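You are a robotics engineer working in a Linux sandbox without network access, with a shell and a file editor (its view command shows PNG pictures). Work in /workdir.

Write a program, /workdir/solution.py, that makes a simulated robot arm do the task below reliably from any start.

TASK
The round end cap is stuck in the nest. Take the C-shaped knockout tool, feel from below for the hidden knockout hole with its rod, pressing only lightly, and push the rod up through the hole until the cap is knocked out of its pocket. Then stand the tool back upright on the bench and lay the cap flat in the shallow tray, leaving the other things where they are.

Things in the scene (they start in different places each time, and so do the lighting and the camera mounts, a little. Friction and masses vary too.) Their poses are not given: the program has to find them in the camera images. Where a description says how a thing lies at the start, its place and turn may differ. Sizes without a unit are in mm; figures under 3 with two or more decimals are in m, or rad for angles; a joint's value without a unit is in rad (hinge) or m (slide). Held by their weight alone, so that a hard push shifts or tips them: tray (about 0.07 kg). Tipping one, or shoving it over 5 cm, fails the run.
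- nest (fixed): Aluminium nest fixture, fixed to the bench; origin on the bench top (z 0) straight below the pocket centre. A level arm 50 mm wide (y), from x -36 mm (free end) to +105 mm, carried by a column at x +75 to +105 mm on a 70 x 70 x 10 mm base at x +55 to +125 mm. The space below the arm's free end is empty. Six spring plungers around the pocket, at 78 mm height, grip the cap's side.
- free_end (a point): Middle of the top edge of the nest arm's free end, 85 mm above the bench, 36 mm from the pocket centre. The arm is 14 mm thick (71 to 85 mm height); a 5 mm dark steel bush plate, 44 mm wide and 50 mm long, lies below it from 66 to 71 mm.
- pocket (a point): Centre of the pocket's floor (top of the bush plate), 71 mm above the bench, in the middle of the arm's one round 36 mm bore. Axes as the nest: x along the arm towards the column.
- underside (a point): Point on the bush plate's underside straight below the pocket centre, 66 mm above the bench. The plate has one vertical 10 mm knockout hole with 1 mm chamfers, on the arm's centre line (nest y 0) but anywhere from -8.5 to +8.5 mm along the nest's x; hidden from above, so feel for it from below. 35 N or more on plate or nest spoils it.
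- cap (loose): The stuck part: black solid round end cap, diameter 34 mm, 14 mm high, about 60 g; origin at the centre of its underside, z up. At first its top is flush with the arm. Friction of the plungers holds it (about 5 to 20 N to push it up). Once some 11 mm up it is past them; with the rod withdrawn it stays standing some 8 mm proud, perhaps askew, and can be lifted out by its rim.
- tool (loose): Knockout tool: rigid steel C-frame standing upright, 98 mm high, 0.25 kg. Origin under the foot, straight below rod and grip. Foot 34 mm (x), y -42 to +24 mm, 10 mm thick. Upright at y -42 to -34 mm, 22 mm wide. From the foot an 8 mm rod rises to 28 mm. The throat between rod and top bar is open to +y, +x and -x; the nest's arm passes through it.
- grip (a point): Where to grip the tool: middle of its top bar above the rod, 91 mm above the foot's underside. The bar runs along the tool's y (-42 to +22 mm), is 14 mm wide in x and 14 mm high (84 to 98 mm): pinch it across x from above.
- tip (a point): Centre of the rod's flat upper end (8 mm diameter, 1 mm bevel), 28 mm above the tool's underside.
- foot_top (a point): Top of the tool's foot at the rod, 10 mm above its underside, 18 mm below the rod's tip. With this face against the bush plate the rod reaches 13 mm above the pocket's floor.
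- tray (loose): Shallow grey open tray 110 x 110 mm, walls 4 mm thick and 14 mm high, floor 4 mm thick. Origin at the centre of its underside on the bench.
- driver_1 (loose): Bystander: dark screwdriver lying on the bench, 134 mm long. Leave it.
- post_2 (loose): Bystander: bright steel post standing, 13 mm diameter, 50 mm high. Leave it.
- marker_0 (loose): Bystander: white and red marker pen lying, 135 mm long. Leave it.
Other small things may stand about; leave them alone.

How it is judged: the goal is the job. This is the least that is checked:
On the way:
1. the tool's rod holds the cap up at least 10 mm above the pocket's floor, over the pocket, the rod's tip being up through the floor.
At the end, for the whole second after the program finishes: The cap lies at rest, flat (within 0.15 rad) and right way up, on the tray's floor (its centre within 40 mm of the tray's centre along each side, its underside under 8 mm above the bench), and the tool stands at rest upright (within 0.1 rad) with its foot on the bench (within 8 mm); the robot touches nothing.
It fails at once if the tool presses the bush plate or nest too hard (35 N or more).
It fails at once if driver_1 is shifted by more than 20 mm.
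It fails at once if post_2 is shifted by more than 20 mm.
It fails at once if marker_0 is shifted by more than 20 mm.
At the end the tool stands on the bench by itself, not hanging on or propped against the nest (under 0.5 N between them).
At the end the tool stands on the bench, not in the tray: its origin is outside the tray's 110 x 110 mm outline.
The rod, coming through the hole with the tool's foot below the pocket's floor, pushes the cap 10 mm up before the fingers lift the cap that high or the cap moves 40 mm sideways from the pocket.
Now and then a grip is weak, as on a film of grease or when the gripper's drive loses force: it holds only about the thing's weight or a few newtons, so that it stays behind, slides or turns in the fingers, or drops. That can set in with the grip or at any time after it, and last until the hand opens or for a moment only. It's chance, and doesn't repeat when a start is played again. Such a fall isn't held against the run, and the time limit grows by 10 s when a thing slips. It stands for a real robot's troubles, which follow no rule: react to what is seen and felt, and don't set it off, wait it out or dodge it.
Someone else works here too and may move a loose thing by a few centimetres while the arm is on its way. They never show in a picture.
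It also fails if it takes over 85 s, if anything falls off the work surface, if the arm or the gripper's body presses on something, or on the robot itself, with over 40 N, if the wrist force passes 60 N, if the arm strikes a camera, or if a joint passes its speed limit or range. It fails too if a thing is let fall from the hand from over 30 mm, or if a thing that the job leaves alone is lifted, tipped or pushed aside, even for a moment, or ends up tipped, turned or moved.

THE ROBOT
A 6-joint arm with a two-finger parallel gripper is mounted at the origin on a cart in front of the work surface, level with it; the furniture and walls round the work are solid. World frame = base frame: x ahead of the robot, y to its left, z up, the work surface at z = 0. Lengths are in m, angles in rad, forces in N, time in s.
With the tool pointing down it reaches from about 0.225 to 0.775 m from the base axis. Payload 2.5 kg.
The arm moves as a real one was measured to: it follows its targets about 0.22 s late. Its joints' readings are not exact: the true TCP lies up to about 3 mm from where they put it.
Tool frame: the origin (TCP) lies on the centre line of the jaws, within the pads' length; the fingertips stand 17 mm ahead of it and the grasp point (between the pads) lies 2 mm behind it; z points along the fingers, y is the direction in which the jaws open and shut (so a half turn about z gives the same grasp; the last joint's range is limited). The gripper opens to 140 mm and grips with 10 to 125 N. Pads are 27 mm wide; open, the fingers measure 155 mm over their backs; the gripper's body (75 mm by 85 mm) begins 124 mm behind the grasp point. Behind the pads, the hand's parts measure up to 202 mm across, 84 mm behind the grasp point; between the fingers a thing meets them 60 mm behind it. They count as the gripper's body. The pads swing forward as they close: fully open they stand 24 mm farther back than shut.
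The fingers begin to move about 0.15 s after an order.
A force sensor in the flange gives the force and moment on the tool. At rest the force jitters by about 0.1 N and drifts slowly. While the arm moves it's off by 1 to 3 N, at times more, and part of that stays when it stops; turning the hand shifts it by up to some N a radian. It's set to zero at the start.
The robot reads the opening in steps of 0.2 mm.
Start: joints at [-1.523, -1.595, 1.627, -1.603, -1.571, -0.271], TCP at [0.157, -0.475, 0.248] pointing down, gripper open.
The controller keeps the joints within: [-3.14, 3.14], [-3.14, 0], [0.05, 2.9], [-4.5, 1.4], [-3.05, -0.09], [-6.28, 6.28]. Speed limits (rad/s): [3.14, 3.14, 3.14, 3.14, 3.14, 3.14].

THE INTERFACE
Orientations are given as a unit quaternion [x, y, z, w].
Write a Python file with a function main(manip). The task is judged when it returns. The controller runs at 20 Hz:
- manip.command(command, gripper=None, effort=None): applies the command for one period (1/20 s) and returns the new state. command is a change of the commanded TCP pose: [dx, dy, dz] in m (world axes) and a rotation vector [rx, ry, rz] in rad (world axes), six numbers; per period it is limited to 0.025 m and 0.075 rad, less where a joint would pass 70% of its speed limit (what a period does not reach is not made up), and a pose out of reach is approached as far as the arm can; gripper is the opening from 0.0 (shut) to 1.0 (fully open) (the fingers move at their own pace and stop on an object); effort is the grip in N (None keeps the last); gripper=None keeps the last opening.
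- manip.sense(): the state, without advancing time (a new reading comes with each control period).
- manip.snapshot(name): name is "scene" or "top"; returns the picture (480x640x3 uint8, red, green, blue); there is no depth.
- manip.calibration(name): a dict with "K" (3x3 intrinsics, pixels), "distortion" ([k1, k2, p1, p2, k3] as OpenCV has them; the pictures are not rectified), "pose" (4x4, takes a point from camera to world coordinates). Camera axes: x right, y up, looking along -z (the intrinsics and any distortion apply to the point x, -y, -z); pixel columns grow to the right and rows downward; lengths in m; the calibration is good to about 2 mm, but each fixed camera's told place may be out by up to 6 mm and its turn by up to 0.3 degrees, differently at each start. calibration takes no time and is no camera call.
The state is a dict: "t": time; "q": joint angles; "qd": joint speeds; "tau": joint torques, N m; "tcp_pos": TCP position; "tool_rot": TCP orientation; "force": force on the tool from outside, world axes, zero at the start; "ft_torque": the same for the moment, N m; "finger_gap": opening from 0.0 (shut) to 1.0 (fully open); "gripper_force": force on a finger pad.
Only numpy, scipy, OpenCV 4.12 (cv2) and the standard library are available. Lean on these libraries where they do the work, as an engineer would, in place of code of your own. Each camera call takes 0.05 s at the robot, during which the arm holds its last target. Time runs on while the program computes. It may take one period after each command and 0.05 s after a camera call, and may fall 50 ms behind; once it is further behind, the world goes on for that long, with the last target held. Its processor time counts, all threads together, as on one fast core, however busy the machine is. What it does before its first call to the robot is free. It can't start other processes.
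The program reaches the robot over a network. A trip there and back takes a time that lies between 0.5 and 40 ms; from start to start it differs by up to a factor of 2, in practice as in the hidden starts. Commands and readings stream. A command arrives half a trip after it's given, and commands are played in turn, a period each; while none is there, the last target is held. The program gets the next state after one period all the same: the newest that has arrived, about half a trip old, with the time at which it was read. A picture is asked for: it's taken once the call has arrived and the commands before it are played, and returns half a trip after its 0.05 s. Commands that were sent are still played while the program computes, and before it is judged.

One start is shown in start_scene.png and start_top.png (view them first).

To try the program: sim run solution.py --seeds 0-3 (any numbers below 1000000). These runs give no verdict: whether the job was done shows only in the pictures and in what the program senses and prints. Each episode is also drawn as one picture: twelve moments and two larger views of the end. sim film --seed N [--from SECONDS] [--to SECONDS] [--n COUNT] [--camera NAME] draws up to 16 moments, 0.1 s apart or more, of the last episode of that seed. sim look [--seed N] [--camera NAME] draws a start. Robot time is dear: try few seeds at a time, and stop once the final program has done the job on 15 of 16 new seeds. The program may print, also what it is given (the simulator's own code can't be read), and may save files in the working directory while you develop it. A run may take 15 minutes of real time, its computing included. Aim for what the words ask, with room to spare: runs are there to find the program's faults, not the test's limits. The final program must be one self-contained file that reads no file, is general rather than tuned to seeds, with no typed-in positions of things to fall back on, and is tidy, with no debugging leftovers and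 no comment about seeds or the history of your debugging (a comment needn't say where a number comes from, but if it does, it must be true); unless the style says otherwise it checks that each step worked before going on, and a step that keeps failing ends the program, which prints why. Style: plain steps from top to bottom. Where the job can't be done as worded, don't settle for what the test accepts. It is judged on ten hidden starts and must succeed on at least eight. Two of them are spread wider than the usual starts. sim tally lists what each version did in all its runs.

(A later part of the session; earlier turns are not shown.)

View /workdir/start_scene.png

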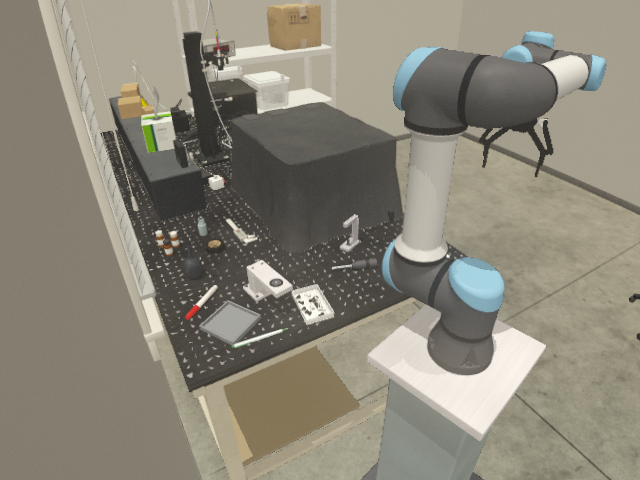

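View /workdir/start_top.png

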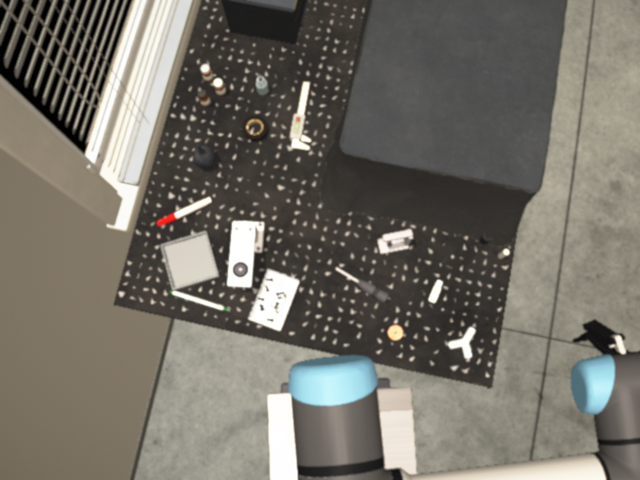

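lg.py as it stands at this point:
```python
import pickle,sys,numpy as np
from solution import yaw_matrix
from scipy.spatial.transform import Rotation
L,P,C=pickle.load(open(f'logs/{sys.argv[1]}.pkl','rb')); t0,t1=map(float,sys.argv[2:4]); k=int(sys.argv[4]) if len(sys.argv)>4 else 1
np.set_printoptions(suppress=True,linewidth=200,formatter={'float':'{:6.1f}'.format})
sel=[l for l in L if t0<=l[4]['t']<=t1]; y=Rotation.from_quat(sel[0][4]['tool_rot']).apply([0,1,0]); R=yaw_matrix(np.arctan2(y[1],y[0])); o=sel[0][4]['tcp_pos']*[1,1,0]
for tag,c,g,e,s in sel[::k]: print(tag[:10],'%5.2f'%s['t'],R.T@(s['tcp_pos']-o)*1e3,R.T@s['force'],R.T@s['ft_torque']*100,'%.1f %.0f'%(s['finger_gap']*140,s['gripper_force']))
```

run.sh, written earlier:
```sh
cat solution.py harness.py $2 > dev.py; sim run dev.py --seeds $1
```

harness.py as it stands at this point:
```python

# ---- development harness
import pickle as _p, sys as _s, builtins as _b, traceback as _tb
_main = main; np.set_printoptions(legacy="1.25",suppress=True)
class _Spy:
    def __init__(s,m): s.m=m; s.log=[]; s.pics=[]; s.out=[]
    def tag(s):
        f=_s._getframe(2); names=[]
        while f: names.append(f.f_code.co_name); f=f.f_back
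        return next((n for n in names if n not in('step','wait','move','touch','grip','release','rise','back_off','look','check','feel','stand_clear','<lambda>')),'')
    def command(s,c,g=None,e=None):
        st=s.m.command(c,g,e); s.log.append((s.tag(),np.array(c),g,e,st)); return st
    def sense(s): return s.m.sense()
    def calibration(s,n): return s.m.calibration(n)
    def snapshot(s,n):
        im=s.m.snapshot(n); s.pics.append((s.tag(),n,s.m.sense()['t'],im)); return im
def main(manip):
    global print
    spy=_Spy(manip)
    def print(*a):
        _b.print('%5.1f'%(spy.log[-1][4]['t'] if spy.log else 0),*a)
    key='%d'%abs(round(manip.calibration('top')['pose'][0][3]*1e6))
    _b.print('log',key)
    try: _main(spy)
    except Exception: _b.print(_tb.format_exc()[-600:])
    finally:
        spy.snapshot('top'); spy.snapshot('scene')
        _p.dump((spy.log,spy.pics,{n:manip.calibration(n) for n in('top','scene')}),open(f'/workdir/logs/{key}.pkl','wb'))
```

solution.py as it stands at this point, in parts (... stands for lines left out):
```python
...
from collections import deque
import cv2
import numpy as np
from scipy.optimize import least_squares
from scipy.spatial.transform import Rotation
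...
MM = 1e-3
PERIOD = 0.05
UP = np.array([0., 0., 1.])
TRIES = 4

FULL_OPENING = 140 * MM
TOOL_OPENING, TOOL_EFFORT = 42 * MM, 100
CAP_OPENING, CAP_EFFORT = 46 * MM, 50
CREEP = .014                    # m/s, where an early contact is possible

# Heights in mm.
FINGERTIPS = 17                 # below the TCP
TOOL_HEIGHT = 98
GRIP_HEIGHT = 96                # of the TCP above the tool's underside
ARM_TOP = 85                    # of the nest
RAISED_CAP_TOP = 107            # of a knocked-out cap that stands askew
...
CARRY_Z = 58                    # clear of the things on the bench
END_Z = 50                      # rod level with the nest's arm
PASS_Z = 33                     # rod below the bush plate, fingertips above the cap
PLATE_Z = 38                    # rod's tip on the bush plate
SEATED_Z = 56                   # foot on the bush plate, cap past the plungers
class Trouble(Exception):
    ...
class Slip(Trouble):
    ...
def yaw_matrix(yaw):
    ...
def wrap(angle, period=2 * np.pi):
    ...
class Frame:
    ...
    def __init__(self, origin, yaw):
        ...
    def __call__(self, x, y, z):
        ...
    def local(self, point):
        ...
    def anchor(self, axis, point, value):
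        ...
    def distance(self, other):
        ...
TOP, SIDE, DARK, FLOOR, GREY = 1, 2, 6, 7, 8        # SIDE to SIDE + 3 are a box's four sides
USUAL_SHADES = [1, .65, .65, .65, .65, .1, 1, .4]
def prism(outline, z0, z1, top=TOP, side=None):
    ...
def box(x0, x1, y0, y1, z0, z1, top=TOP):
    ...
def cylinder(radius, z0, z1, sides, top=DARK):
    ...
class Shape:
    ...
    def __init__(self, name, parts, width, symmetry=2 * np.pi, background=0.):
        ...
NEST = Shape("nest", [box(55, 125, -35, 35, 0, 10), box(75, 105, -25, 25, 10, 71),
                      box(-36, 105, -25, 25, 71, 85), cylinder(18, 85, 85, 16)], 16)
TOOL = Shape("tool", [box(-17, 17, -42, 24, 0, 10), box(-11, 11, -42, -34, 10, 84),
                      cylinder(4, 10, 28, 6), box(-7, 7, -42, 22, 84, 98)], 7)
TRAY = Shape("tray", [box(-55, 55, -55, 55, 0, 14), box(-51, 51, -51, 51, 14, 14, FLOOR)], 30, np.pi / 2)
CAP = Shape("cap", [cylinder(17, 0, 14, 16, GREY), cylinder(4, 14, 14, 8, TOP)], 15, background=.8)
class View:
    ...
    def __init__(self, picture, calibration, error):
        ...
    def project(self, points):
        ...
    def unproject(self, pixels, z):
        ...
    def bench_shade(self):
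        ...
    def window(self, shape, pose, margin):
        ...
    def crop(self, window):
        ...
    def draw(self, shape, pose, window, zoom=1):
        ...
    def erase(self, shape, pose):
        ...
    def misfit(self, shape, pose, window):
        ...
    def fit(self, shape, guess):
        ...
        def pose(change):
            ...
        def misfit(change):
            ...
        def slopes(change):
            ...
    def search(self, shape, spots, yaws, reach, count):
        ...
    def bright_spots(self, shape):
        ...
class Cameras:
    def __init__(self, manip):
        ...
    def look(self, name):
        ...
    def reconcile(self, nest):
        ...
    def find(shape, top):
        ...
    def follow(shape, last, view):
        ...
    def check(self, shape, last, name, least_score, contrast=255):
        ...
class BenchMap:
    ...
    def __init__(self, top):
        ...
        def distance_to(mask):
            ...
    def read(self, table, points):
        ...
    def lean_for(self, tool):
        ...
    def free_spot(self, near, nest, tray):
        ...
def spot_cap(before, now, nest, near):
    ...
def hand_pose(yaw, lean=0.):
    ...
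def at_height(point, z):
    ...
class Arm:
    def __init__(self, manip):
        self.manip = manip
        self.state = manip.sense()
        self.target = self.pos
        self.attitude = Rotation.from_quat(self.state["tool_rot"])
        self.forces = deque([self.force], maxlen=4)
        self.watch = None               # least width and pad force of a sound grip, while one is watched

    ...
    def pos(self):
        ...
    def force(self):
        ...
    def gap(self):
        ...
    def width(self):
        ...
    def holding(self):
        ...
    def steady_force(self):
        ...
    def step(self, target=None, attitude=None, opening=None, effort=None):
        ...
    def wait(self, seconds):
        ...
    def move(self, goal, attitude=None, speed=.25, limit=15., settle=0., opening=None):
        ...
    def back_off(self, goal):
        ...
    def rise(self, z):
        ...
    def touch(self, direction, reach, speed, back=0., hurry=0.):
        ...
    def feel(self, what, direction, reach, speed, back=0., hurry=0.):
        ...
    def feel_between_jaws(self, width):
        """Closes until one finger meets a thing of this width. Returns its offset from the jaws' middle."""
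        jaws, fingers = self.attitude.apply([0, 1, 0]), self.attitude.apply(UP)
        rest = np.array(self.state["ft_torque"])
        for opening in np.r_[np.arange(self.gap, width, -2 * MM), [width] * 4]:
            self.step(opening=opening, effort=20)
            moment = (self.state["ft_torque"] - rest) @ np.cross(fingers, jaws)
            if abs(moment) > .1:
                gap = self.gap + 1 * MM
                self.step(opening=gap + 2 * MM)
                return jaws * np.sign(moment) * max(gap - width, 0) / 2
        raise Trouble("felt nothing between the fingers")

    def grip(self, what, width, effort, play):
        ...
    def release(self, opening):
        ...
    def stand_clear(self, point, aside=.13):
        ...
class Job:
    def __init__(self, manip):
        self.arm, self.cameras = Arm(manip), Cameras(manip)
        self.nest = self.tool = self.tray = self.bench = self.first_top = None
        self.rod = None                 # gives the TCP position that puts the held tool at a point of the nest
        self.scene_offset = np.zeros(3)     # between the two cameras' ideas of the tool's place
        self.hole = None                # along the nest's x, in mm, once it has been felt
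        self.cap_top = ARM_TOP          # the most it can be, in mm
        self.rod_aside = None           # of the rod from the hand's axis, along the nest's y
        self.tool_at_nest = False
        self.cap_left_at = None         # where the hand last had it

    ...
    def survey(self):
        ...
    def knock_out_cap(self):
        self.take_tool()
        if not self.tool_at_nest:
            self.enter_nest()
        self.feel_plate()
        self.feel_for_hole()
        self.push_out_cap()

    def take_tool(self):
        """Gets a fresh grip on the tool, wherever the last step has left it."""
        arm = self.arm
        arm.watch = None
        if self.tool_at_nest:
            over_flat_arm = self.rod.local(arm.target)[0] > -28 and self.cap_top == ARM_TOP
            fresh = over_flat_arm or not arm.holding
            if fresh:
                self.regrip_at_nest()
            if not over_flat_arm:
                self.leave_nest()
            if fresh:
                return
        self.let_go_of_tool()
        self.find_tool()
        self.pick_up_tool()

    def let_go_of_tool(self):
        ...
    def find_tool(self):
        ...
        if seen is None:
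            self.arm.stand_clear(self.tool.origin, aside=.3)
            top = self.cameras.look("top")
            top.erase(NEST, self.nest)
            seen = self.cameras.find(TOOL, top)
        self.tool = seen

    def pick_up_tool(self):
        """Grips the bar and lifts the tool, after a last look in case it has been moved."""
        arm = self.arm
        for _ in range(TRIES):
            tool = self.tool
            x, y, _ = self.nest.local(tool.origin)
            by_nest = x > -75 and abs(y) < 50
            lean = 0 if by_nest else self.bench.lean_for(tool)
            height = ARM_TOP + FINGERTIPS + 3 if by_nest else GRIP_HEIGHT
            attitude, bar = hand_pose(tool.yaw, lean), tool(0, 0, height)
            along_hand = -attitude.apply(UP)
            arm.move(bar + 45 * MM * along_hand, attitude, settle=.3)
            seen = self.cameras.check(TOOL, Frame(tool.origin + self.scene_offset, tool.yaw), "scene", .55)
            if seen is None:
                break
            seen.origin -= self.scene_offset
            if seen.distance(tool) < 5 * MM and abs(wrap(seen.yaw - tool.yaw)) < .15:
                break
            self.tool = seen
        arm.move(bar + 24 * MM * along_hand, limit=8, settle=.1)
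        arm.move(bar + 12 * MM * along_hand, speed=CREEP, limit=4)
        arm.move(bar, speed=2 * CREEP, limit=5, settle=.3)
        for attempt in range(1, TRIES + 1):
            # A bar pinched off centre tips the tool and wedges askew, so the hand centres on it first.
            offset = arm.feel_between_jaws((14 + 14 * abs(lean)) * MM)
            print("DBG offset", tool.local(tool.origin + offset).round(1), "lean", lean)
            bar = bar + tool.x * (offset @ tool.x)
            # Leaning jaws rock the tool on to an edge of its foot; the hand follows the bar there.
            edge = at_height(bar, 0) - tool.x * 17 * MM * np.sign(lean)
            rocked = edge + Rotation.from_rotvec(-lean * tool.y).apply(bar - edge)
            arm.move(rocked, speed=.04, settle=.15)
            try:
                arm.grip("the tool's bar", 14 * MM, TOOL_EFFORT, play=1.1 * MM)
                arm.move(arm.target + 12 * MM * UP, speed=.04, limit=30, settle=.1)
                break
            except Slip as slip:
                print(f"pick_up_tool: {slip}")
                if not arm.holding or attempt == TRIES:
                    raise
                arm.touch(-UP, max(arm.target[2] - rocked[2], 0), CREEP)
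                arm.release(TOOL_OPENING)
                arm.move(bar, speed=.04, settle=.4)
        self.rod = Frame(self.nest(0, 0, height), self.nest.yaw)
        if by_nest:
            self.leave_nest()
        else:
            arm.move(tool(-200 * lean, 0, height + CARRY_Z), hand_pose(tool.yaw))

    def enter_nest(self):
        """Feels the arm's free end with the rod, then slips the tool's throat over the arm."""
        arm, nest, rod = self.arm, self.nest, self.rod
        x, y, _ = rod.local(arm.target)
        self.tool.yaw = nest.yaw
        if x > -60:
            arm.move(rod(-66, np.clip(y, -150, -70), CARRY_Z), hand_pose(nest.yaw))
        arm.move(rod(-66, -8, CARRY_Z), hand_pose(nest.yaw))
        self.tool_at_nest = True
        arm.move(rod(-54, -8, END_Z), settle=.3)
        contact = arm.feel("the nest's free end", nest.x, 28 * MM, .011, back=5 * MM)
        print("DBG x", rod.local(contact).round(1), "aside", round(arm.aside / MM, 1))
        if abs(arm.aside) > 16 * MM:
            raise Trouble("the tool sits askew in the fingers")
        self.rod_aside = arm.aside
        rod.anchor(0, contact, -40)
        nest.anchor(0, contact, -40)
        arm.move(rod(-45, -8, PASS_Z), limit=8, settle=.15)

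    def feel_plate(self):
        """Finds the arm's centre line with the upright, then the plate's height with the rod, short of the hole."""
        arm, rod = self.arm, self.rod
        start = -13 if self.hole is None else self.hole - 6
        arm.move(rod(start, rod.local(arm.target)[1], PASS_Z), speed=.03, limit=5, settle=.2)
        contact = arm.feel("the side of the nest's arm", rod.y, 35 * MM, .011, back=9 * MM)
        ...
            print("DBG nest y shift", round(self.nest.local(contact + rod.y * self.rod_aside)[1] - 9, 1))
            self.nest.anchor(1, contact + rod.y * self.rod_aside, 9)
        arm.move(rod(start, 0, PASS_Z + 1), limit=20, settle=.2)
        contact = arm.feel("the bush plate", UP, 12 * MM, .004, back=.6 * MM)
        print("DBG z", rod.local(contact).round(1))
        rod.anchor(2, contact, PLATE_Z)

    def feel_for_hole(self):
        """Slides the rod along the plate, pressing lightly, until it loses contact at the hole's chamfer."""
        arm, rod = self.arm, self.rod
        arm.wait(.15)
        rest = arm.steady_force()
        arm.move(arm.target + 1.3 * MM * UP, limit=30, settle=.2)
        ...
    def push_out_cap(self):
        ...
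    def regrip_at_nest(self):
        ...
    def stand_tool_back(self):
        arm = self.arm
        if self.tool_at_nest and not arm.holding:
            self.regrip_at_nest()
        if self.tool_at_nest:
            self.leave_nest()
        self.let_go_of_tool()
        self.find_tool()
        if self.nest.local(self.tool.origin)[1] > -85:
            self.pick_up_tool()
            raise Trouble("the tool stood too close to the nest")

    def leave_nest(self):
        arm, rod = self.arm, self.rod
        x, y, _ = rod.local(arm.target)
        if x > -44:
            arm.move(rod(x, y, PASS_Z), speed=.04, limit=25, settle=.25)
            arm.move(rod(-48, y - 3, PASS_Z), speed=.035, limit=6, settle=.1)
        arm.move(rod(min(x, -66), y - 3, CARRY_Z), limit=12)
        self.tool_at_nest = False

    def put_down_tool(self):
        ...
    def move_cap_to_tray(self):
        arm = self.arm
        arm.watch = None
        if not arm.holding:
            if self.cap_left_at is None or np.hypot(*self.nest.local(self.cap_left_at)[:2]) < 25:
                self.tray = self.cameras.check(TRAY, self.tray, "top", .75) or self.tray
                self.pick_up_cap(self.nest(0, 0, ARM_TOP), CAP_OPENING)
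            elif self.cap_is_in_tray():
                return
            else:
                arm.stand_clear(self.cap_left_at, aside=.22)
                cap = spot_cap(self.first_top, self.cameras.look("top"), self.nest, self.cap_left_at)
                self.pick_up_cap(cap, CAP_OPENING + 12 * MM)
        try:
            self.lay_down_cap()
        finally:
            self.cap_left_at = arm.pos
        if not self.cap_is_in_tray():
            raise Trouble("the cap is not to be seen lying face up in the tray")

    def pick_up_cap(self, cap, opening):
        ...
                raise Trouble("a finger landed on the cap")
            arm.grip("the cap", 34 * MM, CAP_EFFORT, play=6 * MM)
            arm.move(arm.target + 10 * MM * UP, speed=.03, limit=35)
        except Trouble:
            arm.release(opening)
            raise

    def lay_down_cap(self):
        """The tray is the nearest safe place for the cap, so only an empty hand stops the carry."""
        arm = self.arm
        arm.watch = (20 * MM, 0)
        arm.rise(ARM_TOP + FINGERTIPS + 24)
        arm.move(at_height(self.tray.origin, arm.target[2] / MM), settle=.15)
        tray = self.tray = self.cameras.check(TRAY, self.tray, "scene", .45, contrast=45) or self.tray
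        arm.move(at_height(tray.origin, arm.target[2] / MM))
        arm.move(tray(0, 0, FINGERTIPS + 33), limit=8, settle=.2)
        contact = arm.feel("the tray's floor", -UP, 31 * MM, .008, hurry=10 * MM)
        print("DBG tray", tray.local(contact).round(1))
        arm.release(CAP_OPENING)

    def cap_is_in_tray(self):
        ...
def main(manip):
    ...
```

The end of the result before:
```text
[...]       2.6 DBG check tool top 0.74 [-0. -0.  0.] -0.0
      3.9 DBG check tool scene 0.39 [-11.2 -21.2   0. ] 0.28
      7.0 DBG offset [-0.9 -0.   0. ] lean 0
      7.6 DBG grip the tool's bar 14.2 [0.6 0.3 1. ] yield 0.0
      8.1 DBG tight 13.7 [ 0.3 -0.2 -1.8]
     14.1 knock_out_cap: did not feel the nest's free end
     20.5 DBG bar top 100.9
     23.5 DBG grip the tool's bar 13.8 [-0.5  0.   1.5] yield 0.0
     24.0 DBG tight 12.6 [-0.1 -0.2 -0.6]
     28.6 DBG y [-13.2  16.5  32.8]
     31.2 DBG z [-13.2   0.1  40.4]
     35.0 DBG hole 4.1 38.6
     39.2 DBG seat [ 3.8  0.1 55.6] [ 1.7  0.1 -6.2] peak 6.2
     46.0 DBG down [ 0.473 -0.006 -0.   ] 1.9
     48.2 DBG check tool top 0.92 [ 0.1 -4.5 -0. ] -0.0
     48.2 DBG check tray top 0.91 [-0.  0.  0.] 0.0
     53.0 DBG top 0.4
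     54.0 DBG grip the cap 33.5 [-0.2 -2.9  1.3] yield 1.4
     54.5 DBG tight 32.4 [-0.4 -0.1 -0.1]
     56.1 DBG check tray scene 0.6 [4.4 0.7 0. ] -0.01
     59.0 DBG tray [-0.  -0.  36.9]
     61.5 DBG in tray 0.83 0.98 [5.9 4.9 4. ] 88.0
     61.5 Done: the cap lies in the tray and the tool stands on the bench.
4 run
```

```bash
cd /workdir; python3 - <<'E'
s=open('solution.py').read()
def rep(a,b,n=1):
    global s
    assert s.count(a)>=1,a
    s=s.replace(a,b)
def between(a,b,new):
    global s
    i=s.index(a); j=s.index(b,i); s=s[:i]+new+s[j:]
rep('''        raise Trouble("felt nothing between the fingers")''','''        return np.zeros(3)''')
rep("[width] * 4]","[width] * 2]")
rep('''        self.let_go_of_tool()
        self.find_tool()
        self.pick_up_tool()
''','''        self.let_go_of_tool()
        self.pick_up_tool()
''')
between("    def pick_up_tool(self)","        arm.move(bar + 24 * MM",'''    def hover_over_tool(self):
        """Returns the TCP position for gripping the bar, and the hand's lean."""
        tool = self.tool
        x, y, _ = self.nest.local(tool.origin)
        self.tool_at_nest = x > -75 and abs(y) < 50
        lean = 0 if self.tool_at_nest else self.bench.lean_for(tool)
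        bar = tool(0, 0, ARM_TOP + FINGERTIPS + 3 if self.tool_at_nest else GRIP_HEIGHT)
        attitude = hand_pose(tool.yaw, lean)
        self.arm.rise(140)
        self.arm.move(bar - 48 * MM * attitude.apply(UP), attitude, speed=.35, settle=.3, opening=TOOL_OPENING)
        return bar, lean

    def pick_up_tool(self):
        """Grips the bar and lifts the tool, after a last look in case it has been moved."""
        arm = self.arm
        for look in range(TRIES):
            if look or self.tool_disturbed:
                self.find_tool()
            bar, lean = self.hover_over_tool()
            expected = Frame(self.tool.origin + self.scene_offset, self.tool.yaw)
            seen = self.cameras.check(TOOL, expected, "scene", .55)
            if seen is None and (look or self.tool_disturbed):
                break
            if seen and seen.distance(expected) < 6 * MM and abs(wrap(seen.yaw - expected.yaw)) < .15:
                break
        self.tool_disturbed = True
        tool, height, along_hand = self.tool, bar[2] / MM, -arm.attitude.apply(UP)
''')
rep('''        self.tool_at_nest = x > -75 and abs(y) < 50
        lean = 0 if self.tool_at_nest else self.bench.lean_for(tool)
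        bar = tool(0, 0, ARM_TOP + FINGERTIPS + 3 if self.tool_at_nest else GRIP_HEIGHT)''','''        by_nest = x > -75 and abs(y) < 50
        lean = 0 if by_nest else self.bench.lean_for(tool)
        bar = tool(0, 0, ARM_TOP + FINGERTIPS + 3 if by_nest else GRIP_HEIGHT)''')
rep('''        return bar, lean
''','''        return bar, lean, by_nest
''')
rep("bar, lean = self.hover_over_tool()","bar, lean, by_nest = self.hover_over_tool()")
rep("for gripping the bar, and the hand's lean.","for gripping the bar, the hand's lean, and whether the nest is in the way.")
rep('''        if by_nest:
            self.leave_nest()''','''        if by_nest:
            self.tool_at_nest = True
            self.leave_nest()''')
rep("        self.tool_at_nest = False\n        self.cap_left_at","        self.tool_disturbed = False     # since it was first seen\n        self.tool_at_nest = False\n        self.cap_left_at")
between('        contact = arm.feel("the nest\'s free end"',"        self.rod_aside = arm.aside",'''        contact = arm.touch(nest.x, 28 * MM, .011, back=5 * MM)
        print("DBG x", None if contact is None else rod.local(contact).round(1), "aside", round(arm.aside / MM, 1))
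        if contact is None or abs(arm.aside) > 16 * MM:
            arm.move(rod(-54, -8, END_Z), speed=.05)
            raise Trouble("the rod did not meet the nest's free end squarely")
''')
rep("        self.watch = None               #","        self.aside = 0.\n        self.watch = None               #")
rep('''            if self.cap_left_at is None or np.hypot(*self.nest.local(self.cap_left_at)[:2]) < 25:
                self.tray''','''            if self.cap_left_at is None or np.hypot(*self.nest.local(self.cap_left_at)[:2]) < 25:
                self.tray''')
open('solution.py','w').write(s)
h=open('harness.py').read()
h=h.replace("        st=s.m.command(c,g,e);","""        tag=s.tag(); f=s.fault
        if f:
            s.n+= (tag==f[0]) or s.n>0
            k=s.n-int(f[1]*20)
            if k==1: _b.print('   >>> FAULT',f)
            if f[2]=='drop' and 0<k<=8: g=(s.log[-1][4]['finger_gap']+.08 if k==1 else None) if k<8 else 0.
            if f[2]=='weak' and k==1: e=10
            if f[2]=='slide' and 0<k<=f[3]+1: g,e=(15.2/140,10) if k<=f[3] else (0.,100)
        st=s.m.command(c,g,e)
        if f and f[2]=='slide' and 0<k<=f[3]+8: st=dict(st,finger_gap=s.log[-1][4]['finger_gap'],gripper_force=s.log[-1][4]['gripper_force'])
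       """)
h=h.replace("s.out=[]","s.n=0; s.fault=None").replace("    _b.print('log',key)","    _b.print('log',key); spy.fault=FAULTS.get(key)").replace("_main = main;","FAULTS={}\n_main = main;")
open('harness.py','w').write(h)
E
cat > f.py <<'E'
FAULTS={'188427':('enter_nest',.7,'drop'),'178248':('feel_for_hole',.9,'drop'),'206228':('feel_plate',2,'weak'),'205358':('lay_down_cap',.8,'drop')}
E
sh run.sh 4,6,7,9 f.py | grep -v drawn
```

```text
seed 4: ran (64.16 s, 1.26 s of it while the program computed)
  peaks (forces smoothed over 0.04 s; joint_speed as a share of its limit): {'wrist_N': 15.32, 'joint_speed': 0.38}
  printed:
    log 206228
      0.0 DBG check tool scene 0.85 [ 0.4 -1.   0. ] 0.0
      0.0 DBG [(array([ 0.515,  0.163, -0.   ]), -0.25), (array([ 0.456, -0.088, -0.   ]), -0.23), (array([ 0.5  ,  0.295, -0.   ]), 0.27)] [-0.0033  0.0001 -0.    ]
      3.5 DBG check tool scene 0.73 [0.7 0.2 0. ] -0.03
      6.4 DBG offset [ 6.1 -0.  -0. ] lean 0
      7.3 DBG grip the tool's bar 14.1 [-0.   0.3  0. ] yield 0.0
      7.8 DBG tight 14.1 [ 0.3  0.2 -2.9]
     13.3 DBG x [-35.2  -8.   49.7] aside 0.2
       >>> FAULT ('feel_plate', 2, 'weak')
     15.8 knock_out_cap: the grip gave way (width 14.0 mm, 63 N)
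     21.8 DBG bar top 100.9
     24.8 DBG grip the tool's bar 13.8 [0.  0.3 1.4] yield 0.0
     25.3 DBG tight 12.7 [-0.   0.3 -1.3]
     28.6 DBG y [-13.2  11.6  32.7]
     31.2 DBG z [-13.2  -0.1  40.5]
     34.5 DBG hole 1.4 38.5
     39.0 DBG seat [ 1.1 -0.1 56.2] [ 0.8  0.3 -6.1] peak 6.2
     46.1 DBG down [ 0.506  0.056 -0.   ] 0.2
     48.3 DBG check tool top 0.89 [-4.5 -2.  -0. ] -0.02
     48.3 DBG check tray top 0.84 [0. 0. 0.] 0.0
     53.1 DBG top 0.4
     54.0 DBG grip the cap 33.1 [-0.3  2.7  1.4] yield -0.8
     54.5 DBG tight 32.4 [ 0.1  0.6 -0.8]
     56.1 DBG check tray scene 0.61 [-0.6  2.9  0. ] 0.0
     60.1 DBG tray [-0.  -0.  28.2]
     62.5 DBG in tray 0.77 0.97 [-3.9  2.1  4. ] 82.0
     62.5 Done: the cap lies in the tray and the tool stands on the bench.
seed 6: ran (26.76 s, 2.7 s of it while the program computed)
  peaks (forces smoothed over 0.04 s; joint_speed as a share of its limit): {'wrist_N': 6.83, 'joint_speed': 0.48}
  printed:
    log 188427
      0.0 DBG check tool scene 0.22 [  9.2 -46.6   0. ] 0.57
      0.0 DBG [(array([ 0.473,  0.06 , -0.   ]), -0.07), (array([ 0.339, -0.318, -0.   ]), -0.45), (array([ 0.491,  0.329, -0.   ]), 1.3)] [-0.0031 -0.0007 -0.    ]
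      2.8 DBG check tool scene 0.15 [-7.7 -7.   0. ] 0.29
      4.1 DBG check tool top 0.88 [-0.1 -0.1  0. ] -0.01
      5.3 DBG check tool scene 0.25 [ 96.2 -85.    0. ] 0.6
      8.2 DBG offset [0. 0. 0.] lean 0.2
      9.3 DBG grip the tool's bar 14.3 [-0.9  0.7  2.2] yield 0.0
      9.8 DBG tight 13.9 [-0.8 -0.4 -0.8]
       >>> FAULT ('enter_nest', 0.7, 'drop')
     11.6 knock_out_cap: the grip gave way (width 14.2 mm, 54 N)
     15.9 DBG down [ 0.37  -0.119 -0.   ] None
     18.2 DBG check tool top 0.31 [-57.1  -9.2  -0. ] -0.45
     19.3 knock_out_cap: the tool is not to be seen standing on the bench
     20.9 DBG check tool top 0.44 [-56.9  -8.9  -0. ] -0.04
     22.0 knock_out_cap: the tool is not to be seen standing on the bench
     23.6 DBG check tool top 0.44 [-57.6  -8.4  -0. ] -0.05
     24.7 knock_out_cap: the tool is not to be seen standing on the bench
     24.7 Giving up: knock_out_cap failed 4 times.
seed 7: ran (46.66 s, 1.5 s of it while the program computed)
  peaks (forces smoothed over 0.04 s; joint_speed as a share of its limit): {'wrist_N': 12.37, 'joint_speed': 0.35}
  printed:
    log 205358
      0.0 DBG check tool scene 0.81 [-3.  3.  0.] -0.0
      0.0 DBG [(array([ 0.519,  0.142, -0.   ]), -0.16), (array([ 0.491, -0.214, -0.   ]), -0.16), (array([ 0.515,  0.236, -0.   ]), 0.28)] [ 0.0057 -0.0013 -0.    ]
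      3.3 DBG check tool scene 0.67 [0.2 0.5 0. ] -0.03
      6.3 DBG offset [0. 0. 0.] lean 0.2
      7.4 DBG grip the tool's bar 14.2 [0.7 0.5 0.4] yield 0.0
      7.9 DBG tight 14.0 [ 0.5  0.8 -0.6]
     13.4 DBG x [-37.6  -8.   49.7] aside -2.9
     17.5 DBG y [-13.2  10.   32.7]
     17.5 DBG nest y shift -1.9
     19.7 DBG z [-13.2  -0.   38.7]
     22.2 DBG hole -2.8 38.6
     26.5 DBG seat [-3.1 -0.1 55.9] [ 0.9  0.3 -7.2] peak 7.2
     33.2 DBG down [ 0.446  0.045 -0.   ] 0.9
     35.4 DBG check tool top 0.86 [-4.  -0.3  0. ] 0.03
     35.4 DBG check tray top 0.75 [-0.8 -0.7  0. ] 0.03
     40.2 DBG top 0.4
     40.8 DBG grip the cap 33.1 [0.6 0.6 0.3] yield 0.0
     41.3 DBG tight 32.4 [ 1.1  0.7 -1.5]
       >>> FAULT ('lay_down_cap', 0.8, 'drop')
     42.7 DBG check tray scene 0.5 [ 3.  -0.9  0. ] -0.01
     43.3 move_cap_to_tray: the grip gave way (width 14.6 mm, 0 N)
     45.0 DBG in tray 0.66 0.98 [-3.5  8.2  4. ] 67.0
     45.0 Done: the cap lies in the tray and the tool stands on the bench.
seed 9: ran (68.39 s, 1.49 s of it while the program computed)
  peaks (forces smoothed over 0.04 s; joint_speed as a share of its limit): {'wrist_N': 14.87, 'joint_speed': 0.48}; upsets: ['tool was moved 22 mm at 2.6 s']
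  printed:
    log 178248
      0.0 DBG check tool scene 0.37 [-1.9  1.2  0. ] -0.1
      0.0 DBG [(array([ 0.505,  0.107, -0.   ]), 0.17), (array([ 0.42 , -0.269, -0.   ]), -0.49), (array([ 0.515,  0.275, -0.   ]), -0.12)] [ 0.0061 -0.0007 -0.    ]
      3.1 DBG check tool scene 0.39 [-10.4 -21.1   0. ] 0.3
      4.3 DBG check tool top 0.78 [-11.8 -18.5   0. ] -0.0
      5.6 DBG check tool scene 0.27 [ 1.4 -2.1  0. ] 0.34
      8.7 DBG offset [0. 0. 0.] lean 0
      9.2 DBG grip the tool's bar 14.1 [0.5 0.2 1.2] yield 0.0
      9.7 DBG tight 14.0 [ 0.1 -0.  -1.2]
     14.8 DBG x [-40.5  -7.9  49.7] aside -2.2
     18.8 DBG y [-13.2   9.7  32.8]
     18.8 DBG nest y shift -1.5
     20.9 DBG z [-13.2   0.1  38.5]
       >>> FAULT ('feel_for_hole', 0.9, 'drop')
     22.1 knock_out_cap: the grip gave way (width 14.1 mm, 52 N)
     27.2 DBG bar top 100.8
     30.2 DBG grip the tool's bar 13.8 [-0.   0.   1.1] yield 0.0
     30.7 DBG tight 12.7 [ 0.2 -0.1 -1. ]
     33.8 DBG y [-13.2   8.4  32.8]
     36.3 DBG z [-13.2   0.1  40.2]
     40.1 DBG hole 3.9 38.5
     44.5 DBG seat [ 3.8  0.1 56.1] [ 2.5  0.8 -8.4] peak 8.4
     51.4 DBG down [ 0.473 -0.007 -0.   ] 0.7
     53.6 DBG check tool top 0.92 [ 0.   1.7 -0. ] 0.01
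     53.6 DBG check tray top 0.91 [-0.  0.  0.] 0.0
     58.4 DBG top 0.4
     58.9 DBG grip the cap 33.2 [-0.6  2.1  0.5] yield 0.0
     59.4 DBG tight 32.4 [-0.3  1.8 -0.3]
     61.1 DBG check tray scene 0.59 [3.9 0.9 0. ] -0.01
     64.2 DBG tray [ 0.   0.  34.9]
     66.7 DBG in tray 0.84 0.98 [6.3 2.9 4. ] 88.0
     66.7 Done: the cap lies in the tray and the tool stands on the bench.
4 run
```

```bash
cd /workdir; python3 - <<'E'
import pickle,cv2,numpy as np
L,P,C=pickle.load(open('logs/188427.pkl','rb'))
cv2.imwrite('pics/a.png',np.hstack([cv2.resize(P[-2][3][150:390,250:550],None,fx=3,fy=3,interpolation=cv2.INTER_CUBIC),cv2.resize(P[-1][3][130:370,200:500],None,fx=3,fy=3,interpolation=cv2.INTER_CUBIC)])[...,::-1])
E
python3 lg.py 188427 11.3 12.6 2
```

View /workdir/pics/a.png

```text
enter_nest 11.32 [   0.0    0.0  153.8] [  -2.9    2.0   -2.6] [   3.6   10.2   -2.2] 8.8 101
enter_nest 11.42 [   2.2  -24.1  153.9] [  -2.5    1.2   -2.4] [   0.6    8.2   -1.6] 8.8 101
enter_nest 11.52 [   4.5  -48.6  153.9] [  -3.6    1.3   -1.6] [  -0.5   10.8   -2.8] 8.8 101
put_down_t 11.62 [   6.7  -73.2  154.0] [  -3.1    1.3    1.0] [   4.3    9.9   -1.0] 19.5 0
put_down_t 11.72 [   8.9  -96.2  154.1] [  -3.3   -1.0    0.6] [ -20.2    4.0   -1.5] 20.0 0
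put_down_t 11.82 [   9.6 -110.0  154.1] [  -2.4    0.3    0.3] [ -12.0    1.2   -1.2] 20.0 0
put_down_t 11.92 [   7.9 -115.9  154.1] [  -2.7    0.5    0.5] [  -5.5    3.4   -1.0] 17.7 0
put_down_t 12.02 [   4.7 -117.8  154.1] [  -1.6    0.8    0.5] [  -2.1    4.5   -0.8] 0.2 0
put_down_t 12.12 [   1.7 -118.2  154.0] [  -1.6    1.3    0.0] [   2.9    8.0    2.6] 0.0 0
put_down_t 12.22 [  -0.0 -118.2  153.7] [  -1.4    0.8    0.5] [   2.1    5.9    2.0] 0.0 0
put_down_t 12.32 [  -1.0 -118.2  150.5] [  -2.0    0.8    1.5] [   1.8    2.2    1.1] 0.0 0
put_down_t 12.42 [  -1.5 -118.1  142.0] [  -1.7    0.5    0.6] [   1.3    5.7   -1.6] 0.0 0
put_down_t 12.52 [  -1.5 -118.1  131.4] [  -2.6    0.7   -0.4] [   1.0    5.5   -0.5] 0.0 0
```

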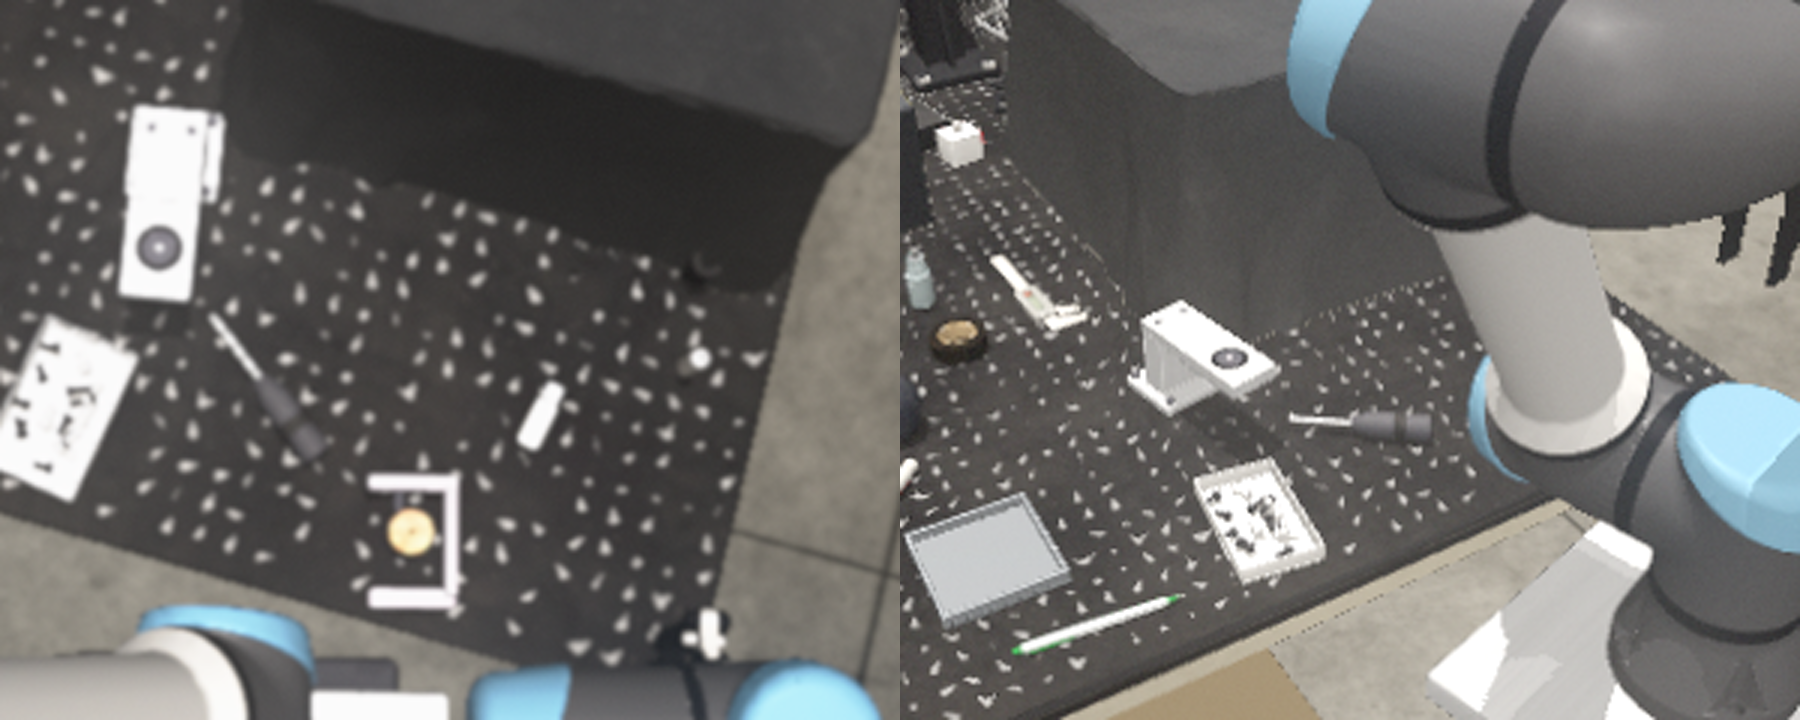

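```bash
cd /workdir; python3 - <<'E'
s=open('solution.py').read()
def rep(a,b,n=1):
    global s
    assert s.count(a)>=1,a
    s=s.replace(a,b)
rep('''            self.watch = None
            raise Slip''','''            self.watch = NOT_EMPTY if self.holding else None
            raise Slip''')
rep("CREEP = .014 ","NOT_EMPTY = (3 * MM, 0)         # a watch on the grip that only an empty hand sets off\nCREEP = .014 ")
rep("        arm.watch = None\n","")
rep("arm.watch = (20 * MM, 0)","arm.watch = NOT_EMPTY")
rep("TRIES = 4","TRIES = 5")
open('solution.py','w').write(s)
E
sh run.sh 20-27 | grep -v "drawn\|printed\|tight\|check tray top"
```

```text
seed 20: ran (52.74 s, 1.42 s of it while the program computed)
  peaks (forces smoothed over 0.04 s; joint_speed as a share of its limit): {'wrist_N': 12.76, 'joint_speed': 0.27}; upsets: ['tool was moved 26 mm at 2.6 s']
    log 210675
      0.0 DBG check tool scene 0.88 [-1.3  0.1  0. ] 0.0
      0.0 DBG [(array([ 0.525,  0.08 , -0.   ]), 0.0), (array([ 0.506, -0.135, -0.   ]), 0.13), (array([ 0.463,  0.251, -0.   ]), 0.19)] [-0.002   0.0013 -0.    ]
      3.4 DBG check tool scene 0.85 [-19.4  17.9   0. ] 0.01
      4.7 DBG check tool top 0.94 [-18.9  18.1   0. ] -0.0
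      5.9 DBG check tool scene 0.86 [0.  0.3 0. ] 0.0
      8.9 DBG offset [0. 0. 0.] lean 0.2
      9.9 DBG grip the tool's bar 14.1 [ 0.1 -0.2 -0.3] yield 0.0
     14.9 DBG x [-39.8  -8.   49.7] aside 9.3
     18.9 DBG y [-13.2   9.4  32.8]
     18.9 DBG nest y shift 9.7
     21.1 DBG z [-13.3   0.   38.6]
     23.9 DBG hole -1.1 38.5
     28.2 DBG seat [-1.5  0.1 56.1] [ 1.6  0.7 -6. ] peak 6.0
     35.0 DBG down [ 0.467 -0.016 -0.   ] 0.4
     37.2 DBG check tool top 0.88 [-0.8 -0.4  0. ] 0.01
     42.0 DBG top 0.4
     42.5 DBG grip the cap 33.1 [-0.2 -0.4  0.7] yield 0.0
     44.7 DBG check tray scene 0.64 [-1.8 -1.3  0. ] -0.02
     48.6 DBG tray [-0.  -0.  28.1]
     51.0 DBG in tray 0.75 0.75 [-2.6 -9.6  4. ] 97.0
     51.0 Done: the cap lies in the tray and the tool stands on the bench.
seed 21: ran (53.78 s, 1.43 s of it while the program computed)
  peaks (forces smoothed over 0.04 s; joint_speed as a share of its limit): {'wrist_N': 11.9, 'joint_speed': 0.33}
    log 203229
      0.0 DBG check tool scene 0.32 [ -16.9 -208.6    0. ] 0.37
      0.0 DBG [(array([ 0.528,  0.177, -0.   ]), -0.25), (array([ 0.366, -0.309, -0.   ]), 0.41), (array([ 0.479,  0.297, -0.   ]), 1.41)] [-0.0004  0.0051 -0.    ]
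      3.1 DBG check tool scene 0.14 [-30.  123.1   0. ] 0.37
      4.3 DBG check tool top 0.87 [ 0.5 -0.1  0. ] -0.02
      5.5 DBG check tool scene 0.26 [   4.9 -106.     0. ] 0.2
      8.5 DBG offset [-4.1  0.   0. ] lean 0
      9.3 DBG grip the tool's bar 14.0 [0.3 0.8 0.7] yield 0.0
     15.2 DBG x [-46.   -8.   49.7] aside 3.4
     18.8 DBG y [-13.1   5.2  32.8]
     18.8 DBG nest y shift -0.4
     20.9 DBG z [-13.2  -0.1  38.5]
     24.6 DBG hole 3.0 38.6
     29.0 DBG seat [ 2.7 -0.1 56.2] [ 2.1 -0.6 -6.7] peak 7.1
     36.1 DBG down [ 0.486  0.078 -0.   ] 0.1
     38.3 DBG check tool top 0.78 [ 5.6  4.3 -0. ] -0.02
     43.1 DBG top 0.3
     44.1 DBG grip the cap 33.2 [-1.7 -2.1  0.9] yield 1.3
     46.2 DBG check tray scene 0.6 [-0.1 -1.9  0. ] 0.0
     49.6 DBG tray [ 0.  -0.1 31.4]
     52.1 DBG in tray 0.83 0.97 [ 1.7 -8.1  4. ] 65.0
     52.1 Done: the cap lies in the tray and the tool stands on the bench.
seed 22: ran (51.13 s, 1.17 s of it while the program computed)
  peaks (forces smoothed over 0.04 s; joint_speed as a share of its limit): {'wrist_N': 13.67, 'joint_speed': 0.36}
    log 206621
      0.0 DBG check tool scene 0.89 [0.1 4.4 0. ] 0.0
      0.0 DBG [(array([ 0.474,  0.15 , -0.   ]), 0.09), (array([ 0.49 , -0.181, -0.   ]), -0.16), (array([ 0.531,  0.308, -0.   ]), -0.05)] [ 0.0073 -0.0037 -0.    ]
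      3.3 DBG check tool scene 0.73 [-0.2  1.5  0. ] -0.0
      6.2 DBG offset [0. 0. 0.] lean 0.2
      7.3 DBG grip the tool's bar 14.6 [0.4 0.2 1.6] yield 0.0
     13.2 DBG x [-36.6  -8.   49.7] aside -1.3
     17.0 DBG y [-13.2   7.2  32.8]
     17.0 DBG nest y shift -3.1
     19.3 DBG z [-13.2   0.   39. ]
     22.3 DBG hole -0.3 38.7
     26.4 DBG seat [-0.7  0.1 55.3] [ 1.3  0.3 -7. ] peak 7.0
     33.1 DBG down [ 0.493  0.042 -0.   ] 2.2
     35.3 DBG check tool top 0.9 [-5.3  3.1 -0. ] 0.05
     40.1 DBG top 0.4
     40.8 DBG grip the cap 33.1 [0.  2.9 0.9] yield -0.4
     43.0 DBG check tray scene 0.63 [2.  1.6 0. ] 0.01
     47.0 DBG tray [ 0.   0.  28.3]
     49.5 DBG in tray 0.82 0.96 [-1.   1.4  4. ] 95.0
     49.5 Done: the cap lies in the tray and the tool stands on the bench.
seed 23: ran (59.87 s, 1.12 s of it while the program computed)
  peaks (forces smoothed over 0.04 s; joint_speed as a share of its limit): {'wrist_N': 11.48, 'joint_speed': 0.31}; upsets: ['tool was moved 27 mm at 2.4 s']
    log 187540
      0.0 DBG check tool scene 0.91 [-0.1  0.6  0. ] 0.01
      0.0 DBG [(array([ 0.531,  0.199, -0.   ]), -0.23), (array([ 0.487, -0.143, -0.   ]), -0.0), (array([ 0.578,  0.325, -0.   ]), 0.02)] [ 0.003  -0.0016 -0.    ]
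      3.2 DBG check tool scene 0.88 [21.6 16.8  0. ] -0.02
      4.5 DBG check tool top 0.94 [21.2 16.5  0. ] -0.01
      5.8 DBG check tool scene 0.83 [0.7 0.  0. ] -0.01
      8.7 DBG offset [3.7 0.  0.7] lean 0.2
      9.8 DBG grip the tool's bar 14.1 [-0.  -0.1  0.4] yield 0.0
     15.6 DBG x [-39.3  -8.   49.7] aside 2.8
     19.8 DBG y [-13.1  11.   32.7]
     19.8 DBG nest y shift 4.8
     22.0 DBG z [-13.2  -0.1  38.7]
     25.7 DBG hole 3.2 38.5
     30.0 DBG seat [ 3.1 -0.1 56.1] [ 1.4  0.1 -6. ] peak 7.4
     37.1 DBG down [ 0.507  0.101 -0.   ] 0.2
     39.3 DBG check tool top 0.87 [-2.4 -1.8  0. ] -0.01
     44.1 DBG top 0.3
     44.8 DBG grip the cap 33.7 [-0.9 -2.8 -0.3] yield 0.3
     45.9 move_cap_to_tray: the grip gave way (width 33.9 mm, 1 N)
     49.3 DBG top 0.4
     50.2 DBG grip the cap 33.1 [-1.6 -2.4  0.8] yield 0.6
     52.2 DBG check tray scene 0.62 [0.7 0.  0. ] 0.01
     55.6 DBG tray [ 0.  -0.  31.8]
     58.2 DBG in tray 0.78 0.83 [ 1.2 -5.8  4. ] 70.0
     58.2 Done: the cap lies in the tray and the tool stands on the bench.
seed 24: ran (58.46 s, 1.49 s of it while the program computed)
  peaks (forces smoothed over 0.04 s; joint_speed as a share of its limit): {'wrist_N': 12.49, 'joint_speed': 0.34}; upsets: ['tool was moved 35 mm at 2.7 s']
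    log 202758
      0.0 DBG check tool scene 0.81 [-0.2 -1.8  0. ] 0.01
      0.0 DBG [(array([ 0.548,  0.065, -0.   ]), 0.0), (array([ 0.474, -0.17 , -0.   ]), 0.57), (array([ 0.498,  0.382, -0.   ]), 1.3)] [-0.0014  0.0016 -0.    ]
      3.5 DBG check tool scene 0.82 [-34.4   4.    0. ] 0.01
      4.7 DBG check tool top 0.78 [-34.    4.5   0. ] -0.01
      5.8 DBG check tool scene 0.8 [-0.2 -0.9  0. ] 0.02
      8.9 DBG offset [0. 0. 0.] lean 0
      9.4 DBG grip the tool's bar 14.1 [0.4 0.6 1.4] yield 0.0
     10.0 pick_up_tool: the grip gave way (width 14.0 mm, 39 N)
     12.6 DBG offset [0. 0. 0.] lean 0
     13.2 DBG grip the tool's bar 14.1 [-0.7  0.4  1.8] yield 0.0
     18.9 DBG x [-34.   -7.9  49.6] aside -7.9
     23.0 DBG y [-13.2  11.1  32.8]
     23.0 DBG nest y shift -5.9
     25.2 DBG z [-13.2   0.   38.6]
     28.6 DBG hole 1.4 38.5
     33.0 DBG seat [ 1.1  0.  56.2] [ 0.3 -0.9 -5.8] peak 6.2
     39.8 DBG down [ 0.464 -0.063 -0.   ] 0.2
     42.0 DBG check tool top 0.91 [-5.7  0.2 -0. ] 0.01
     46.9 DBG top 0.3
     47.4 DBG grip the cap 33.1 [ 0.3 -0.2  0.7] yield 0.0
     50.2 DBG check tray scene 0.65 [ 1.6 -2.1  0. ] -0.01
     54.2 DBG tray [ 0.1 -0.1 28.2]
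     56.8 DBG in tray 0.83 0.98 [5.3 4.4 4. ] 99.0
     56.8 Done: the cap lies in the tray and the tool stands on the bench.
seed 25: ran (48.33 s, 1.18 s of it while the program computed)
  peaks (forces smoothed over 0.04 s; joint_speed as a share of its limit): {'wrist_N': 12.75, 'joint_speed': 0.28}
    log 186064
      0.0 DBG check tool scene 0.9 [-1.2  0.1  0. ] -0.0
      0.0 DBG [(array([ 0.522,  0.052, -0.   ]), -0.07), (array([ 0.487, -0.119, -0.   ]), 0.16), (array([ 0.509,  0.31 , -0.   ]), 0.06)] [ 0.0038  0.     -0.    ]
      3.3 DBG check tool scene 0.88 [-0.1  0.2  0. ] -0.0
      6.3 DBG offset [0. 0. 0.] lean 0.2
      7.3 DBG grip the tool's bar 14.5 [1.4 0.6 2.5] yield 0.0
     12.8 DBG x [-32.8  -8.   49.6] aside -0.4
     17.2 DBG y [-13.2  13.5  32.8]
     17.2 DBG nest y shift 4.1
     19.5 DBG z [-13.3   0.   39.2]
     20.9 DBG hole -8.0 38.4
     25.1 DBG seat [-8.4  0.1 55.6] [ 1.4  0.1 -6.4] peak 7.0
     31.3 DBG down [ 0.447 -0.052 -0.   ] 1.4
     33.5 DBG check tool top 0.96 [-9.4 -1.8 -0. ] 0.04
     38.3 DBG top 0.4
     38.9 DBG grip the cap 33.2 [-0.8 -2.9  0.7] yield 0.0
     41.4 DBG check tray scene 0.63 [ 4.2 -2.1 -0. ] -0.0
     44.2 DBG tray [ 0.   0.  37.5]
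     46.7 DBG in tray 0.78 0.9 [-17.6  -0.3   4. ] 84.0
     46.7 Done: the cap lies in the tray and the tool stands on the bench.
seed 26: ran (58.5 s, 1.04 s of it while the program computed)
  peaks (forces smoothed over 0.04 s; joint_speed as a share of its limit): {'wrist_N': 11.1, 'joint_speed': 0.26}
    log 183159
      0.0 DBG check tool scene 0.89 [4.7 4.4 0. ] -0.01
      0.0 DBG [(array([ 0.557,  0.18 , -0.   ]), 0.13), (array([ 0.461, -0.243, -0.   ]), 0.26), (array([ 0.511,  0.388, -0.   ]), 0.03)] [ 0.0022 -0.0047 -0.    ]
      3.0 DBG check tool scene 0.77 [ 0.8 -0.8  0. ] 0.0
      5.8 DBG offset [5.3 0.  1.1] lean 0.2
      7.0 DBG grip the tool's bar 14.6 [-2.  -1.7  0.7] yield 0.0
      7.5 pick_up_tool: the grip gave way (width 13.9 mm, 42 N)
     10.6 DBG offset [ 2.4 -0.   0.5] lean 0.2
     11.7 DBG grip the tool's bar 15.2 [-1.4 -0.8  2.6] yield 0.0
     18.3 DBG x [-32.4  -8.   49.6] aside -14.3
     23.0 DBG y [-13.2  17.3  32.7]
     23.0 DBG nest y shift -6.1
     26.0 DBG z [-13.2   0.   42. ]
     30.3 DBG hole 5.8 38.6
     34.5 DBG seat [ 5.5  0.  55.6] [ 1.7  0.2 -7.4] peak 7.4
     41.1 DBG down [ 0.498  0.06  -0.   ] 1.6
     43.3 DBG check tool top 0.95 [-9.  -5.2  0. ] 0.02
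     48.1 DBG top 0.4
     49.2 DBG grip the cap 33.5 [ 0.  -2.6  1. ] yield 1.8
     51.6 DBG check tray scene 0.54 [1.  1.2 0. ] -0.0
     54.3 DBG tray [ 0.1  0.  37. ]
     56.8 DBG in tray 0.78 0.97 [-1.7  6.9  4. ] 66.0
     56.8 Done: the cap lies in the tray and the tool stands on the bench.
seed 27: ran (24.87 s, 3.37 s of it while the program computed)
  peaks (forces smoothed over 0.04 s; joint_speed as a share of its limit): {'wrist_N': 1.23, 'joint_speed': 0.38}; upsets: ['tool was moved 32 mm at 2.3 s']
    log 192622
      0.0 DBG check tool scene 0.4 [-2.   0.8  0. ] -0.04
      0.0 DBG [(array([ 0.486,  0.177, -0.   ]), -0.11), (array([ 0.426, -0.292, -0.   ]), -0.19), (array([ 0.48 ,  0.394, -0.   ]), 0.16)] [ 0.0032 -0.0046 -0.    ]
      3.1 DBG check tool scene 0.45 [-34.3  10.2   0. ] -0.06
      4.4 DBG check tool top 0.6 [-22.    5.7   0. ] 0.08
      5.6 knock_out_cap: the tool is not to be seen standing on the bench
      7.5 DBG check tool scene 0.45 [-34.1  10.9   0. ] -0.09
      8.8 DBG check tool top 0.59 [-20.9   6.2   0. ] 0.07
      9.9 knock_out_cap: the tool is not to be seen standing on the bench
     11.8 DBG check tool scene 0.45 [-34.4  10.    0. ] -0.04
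     13.1 DBG check tool top 0.6 [-22.1   5.5   0. ] 0.09
     14.3 knock_out_cap: the tool is not to be seen standing on the bench
     16.2 DBG check tool scene 0.45 [-34.2  10.8   0. ] -0.09
     17.5 DBG check tool top 0.6 [-22.2   5.7   0. ] 0.08
     18.7 knock_out_cap: the tool is not to be seen standing on the bench
     20.5 DBG check tool scene 0.45 [-33.9   9.6   0. ] -0.07
     21.8 DBG check tool top 0.57 [-30.2  12.5   0. ] -0.01
     23.0 knock_out_cap: the tool is not to be seen standing on the bench
     23.0 Giving up: knock_out_cap failed 5 times.
8 run
```

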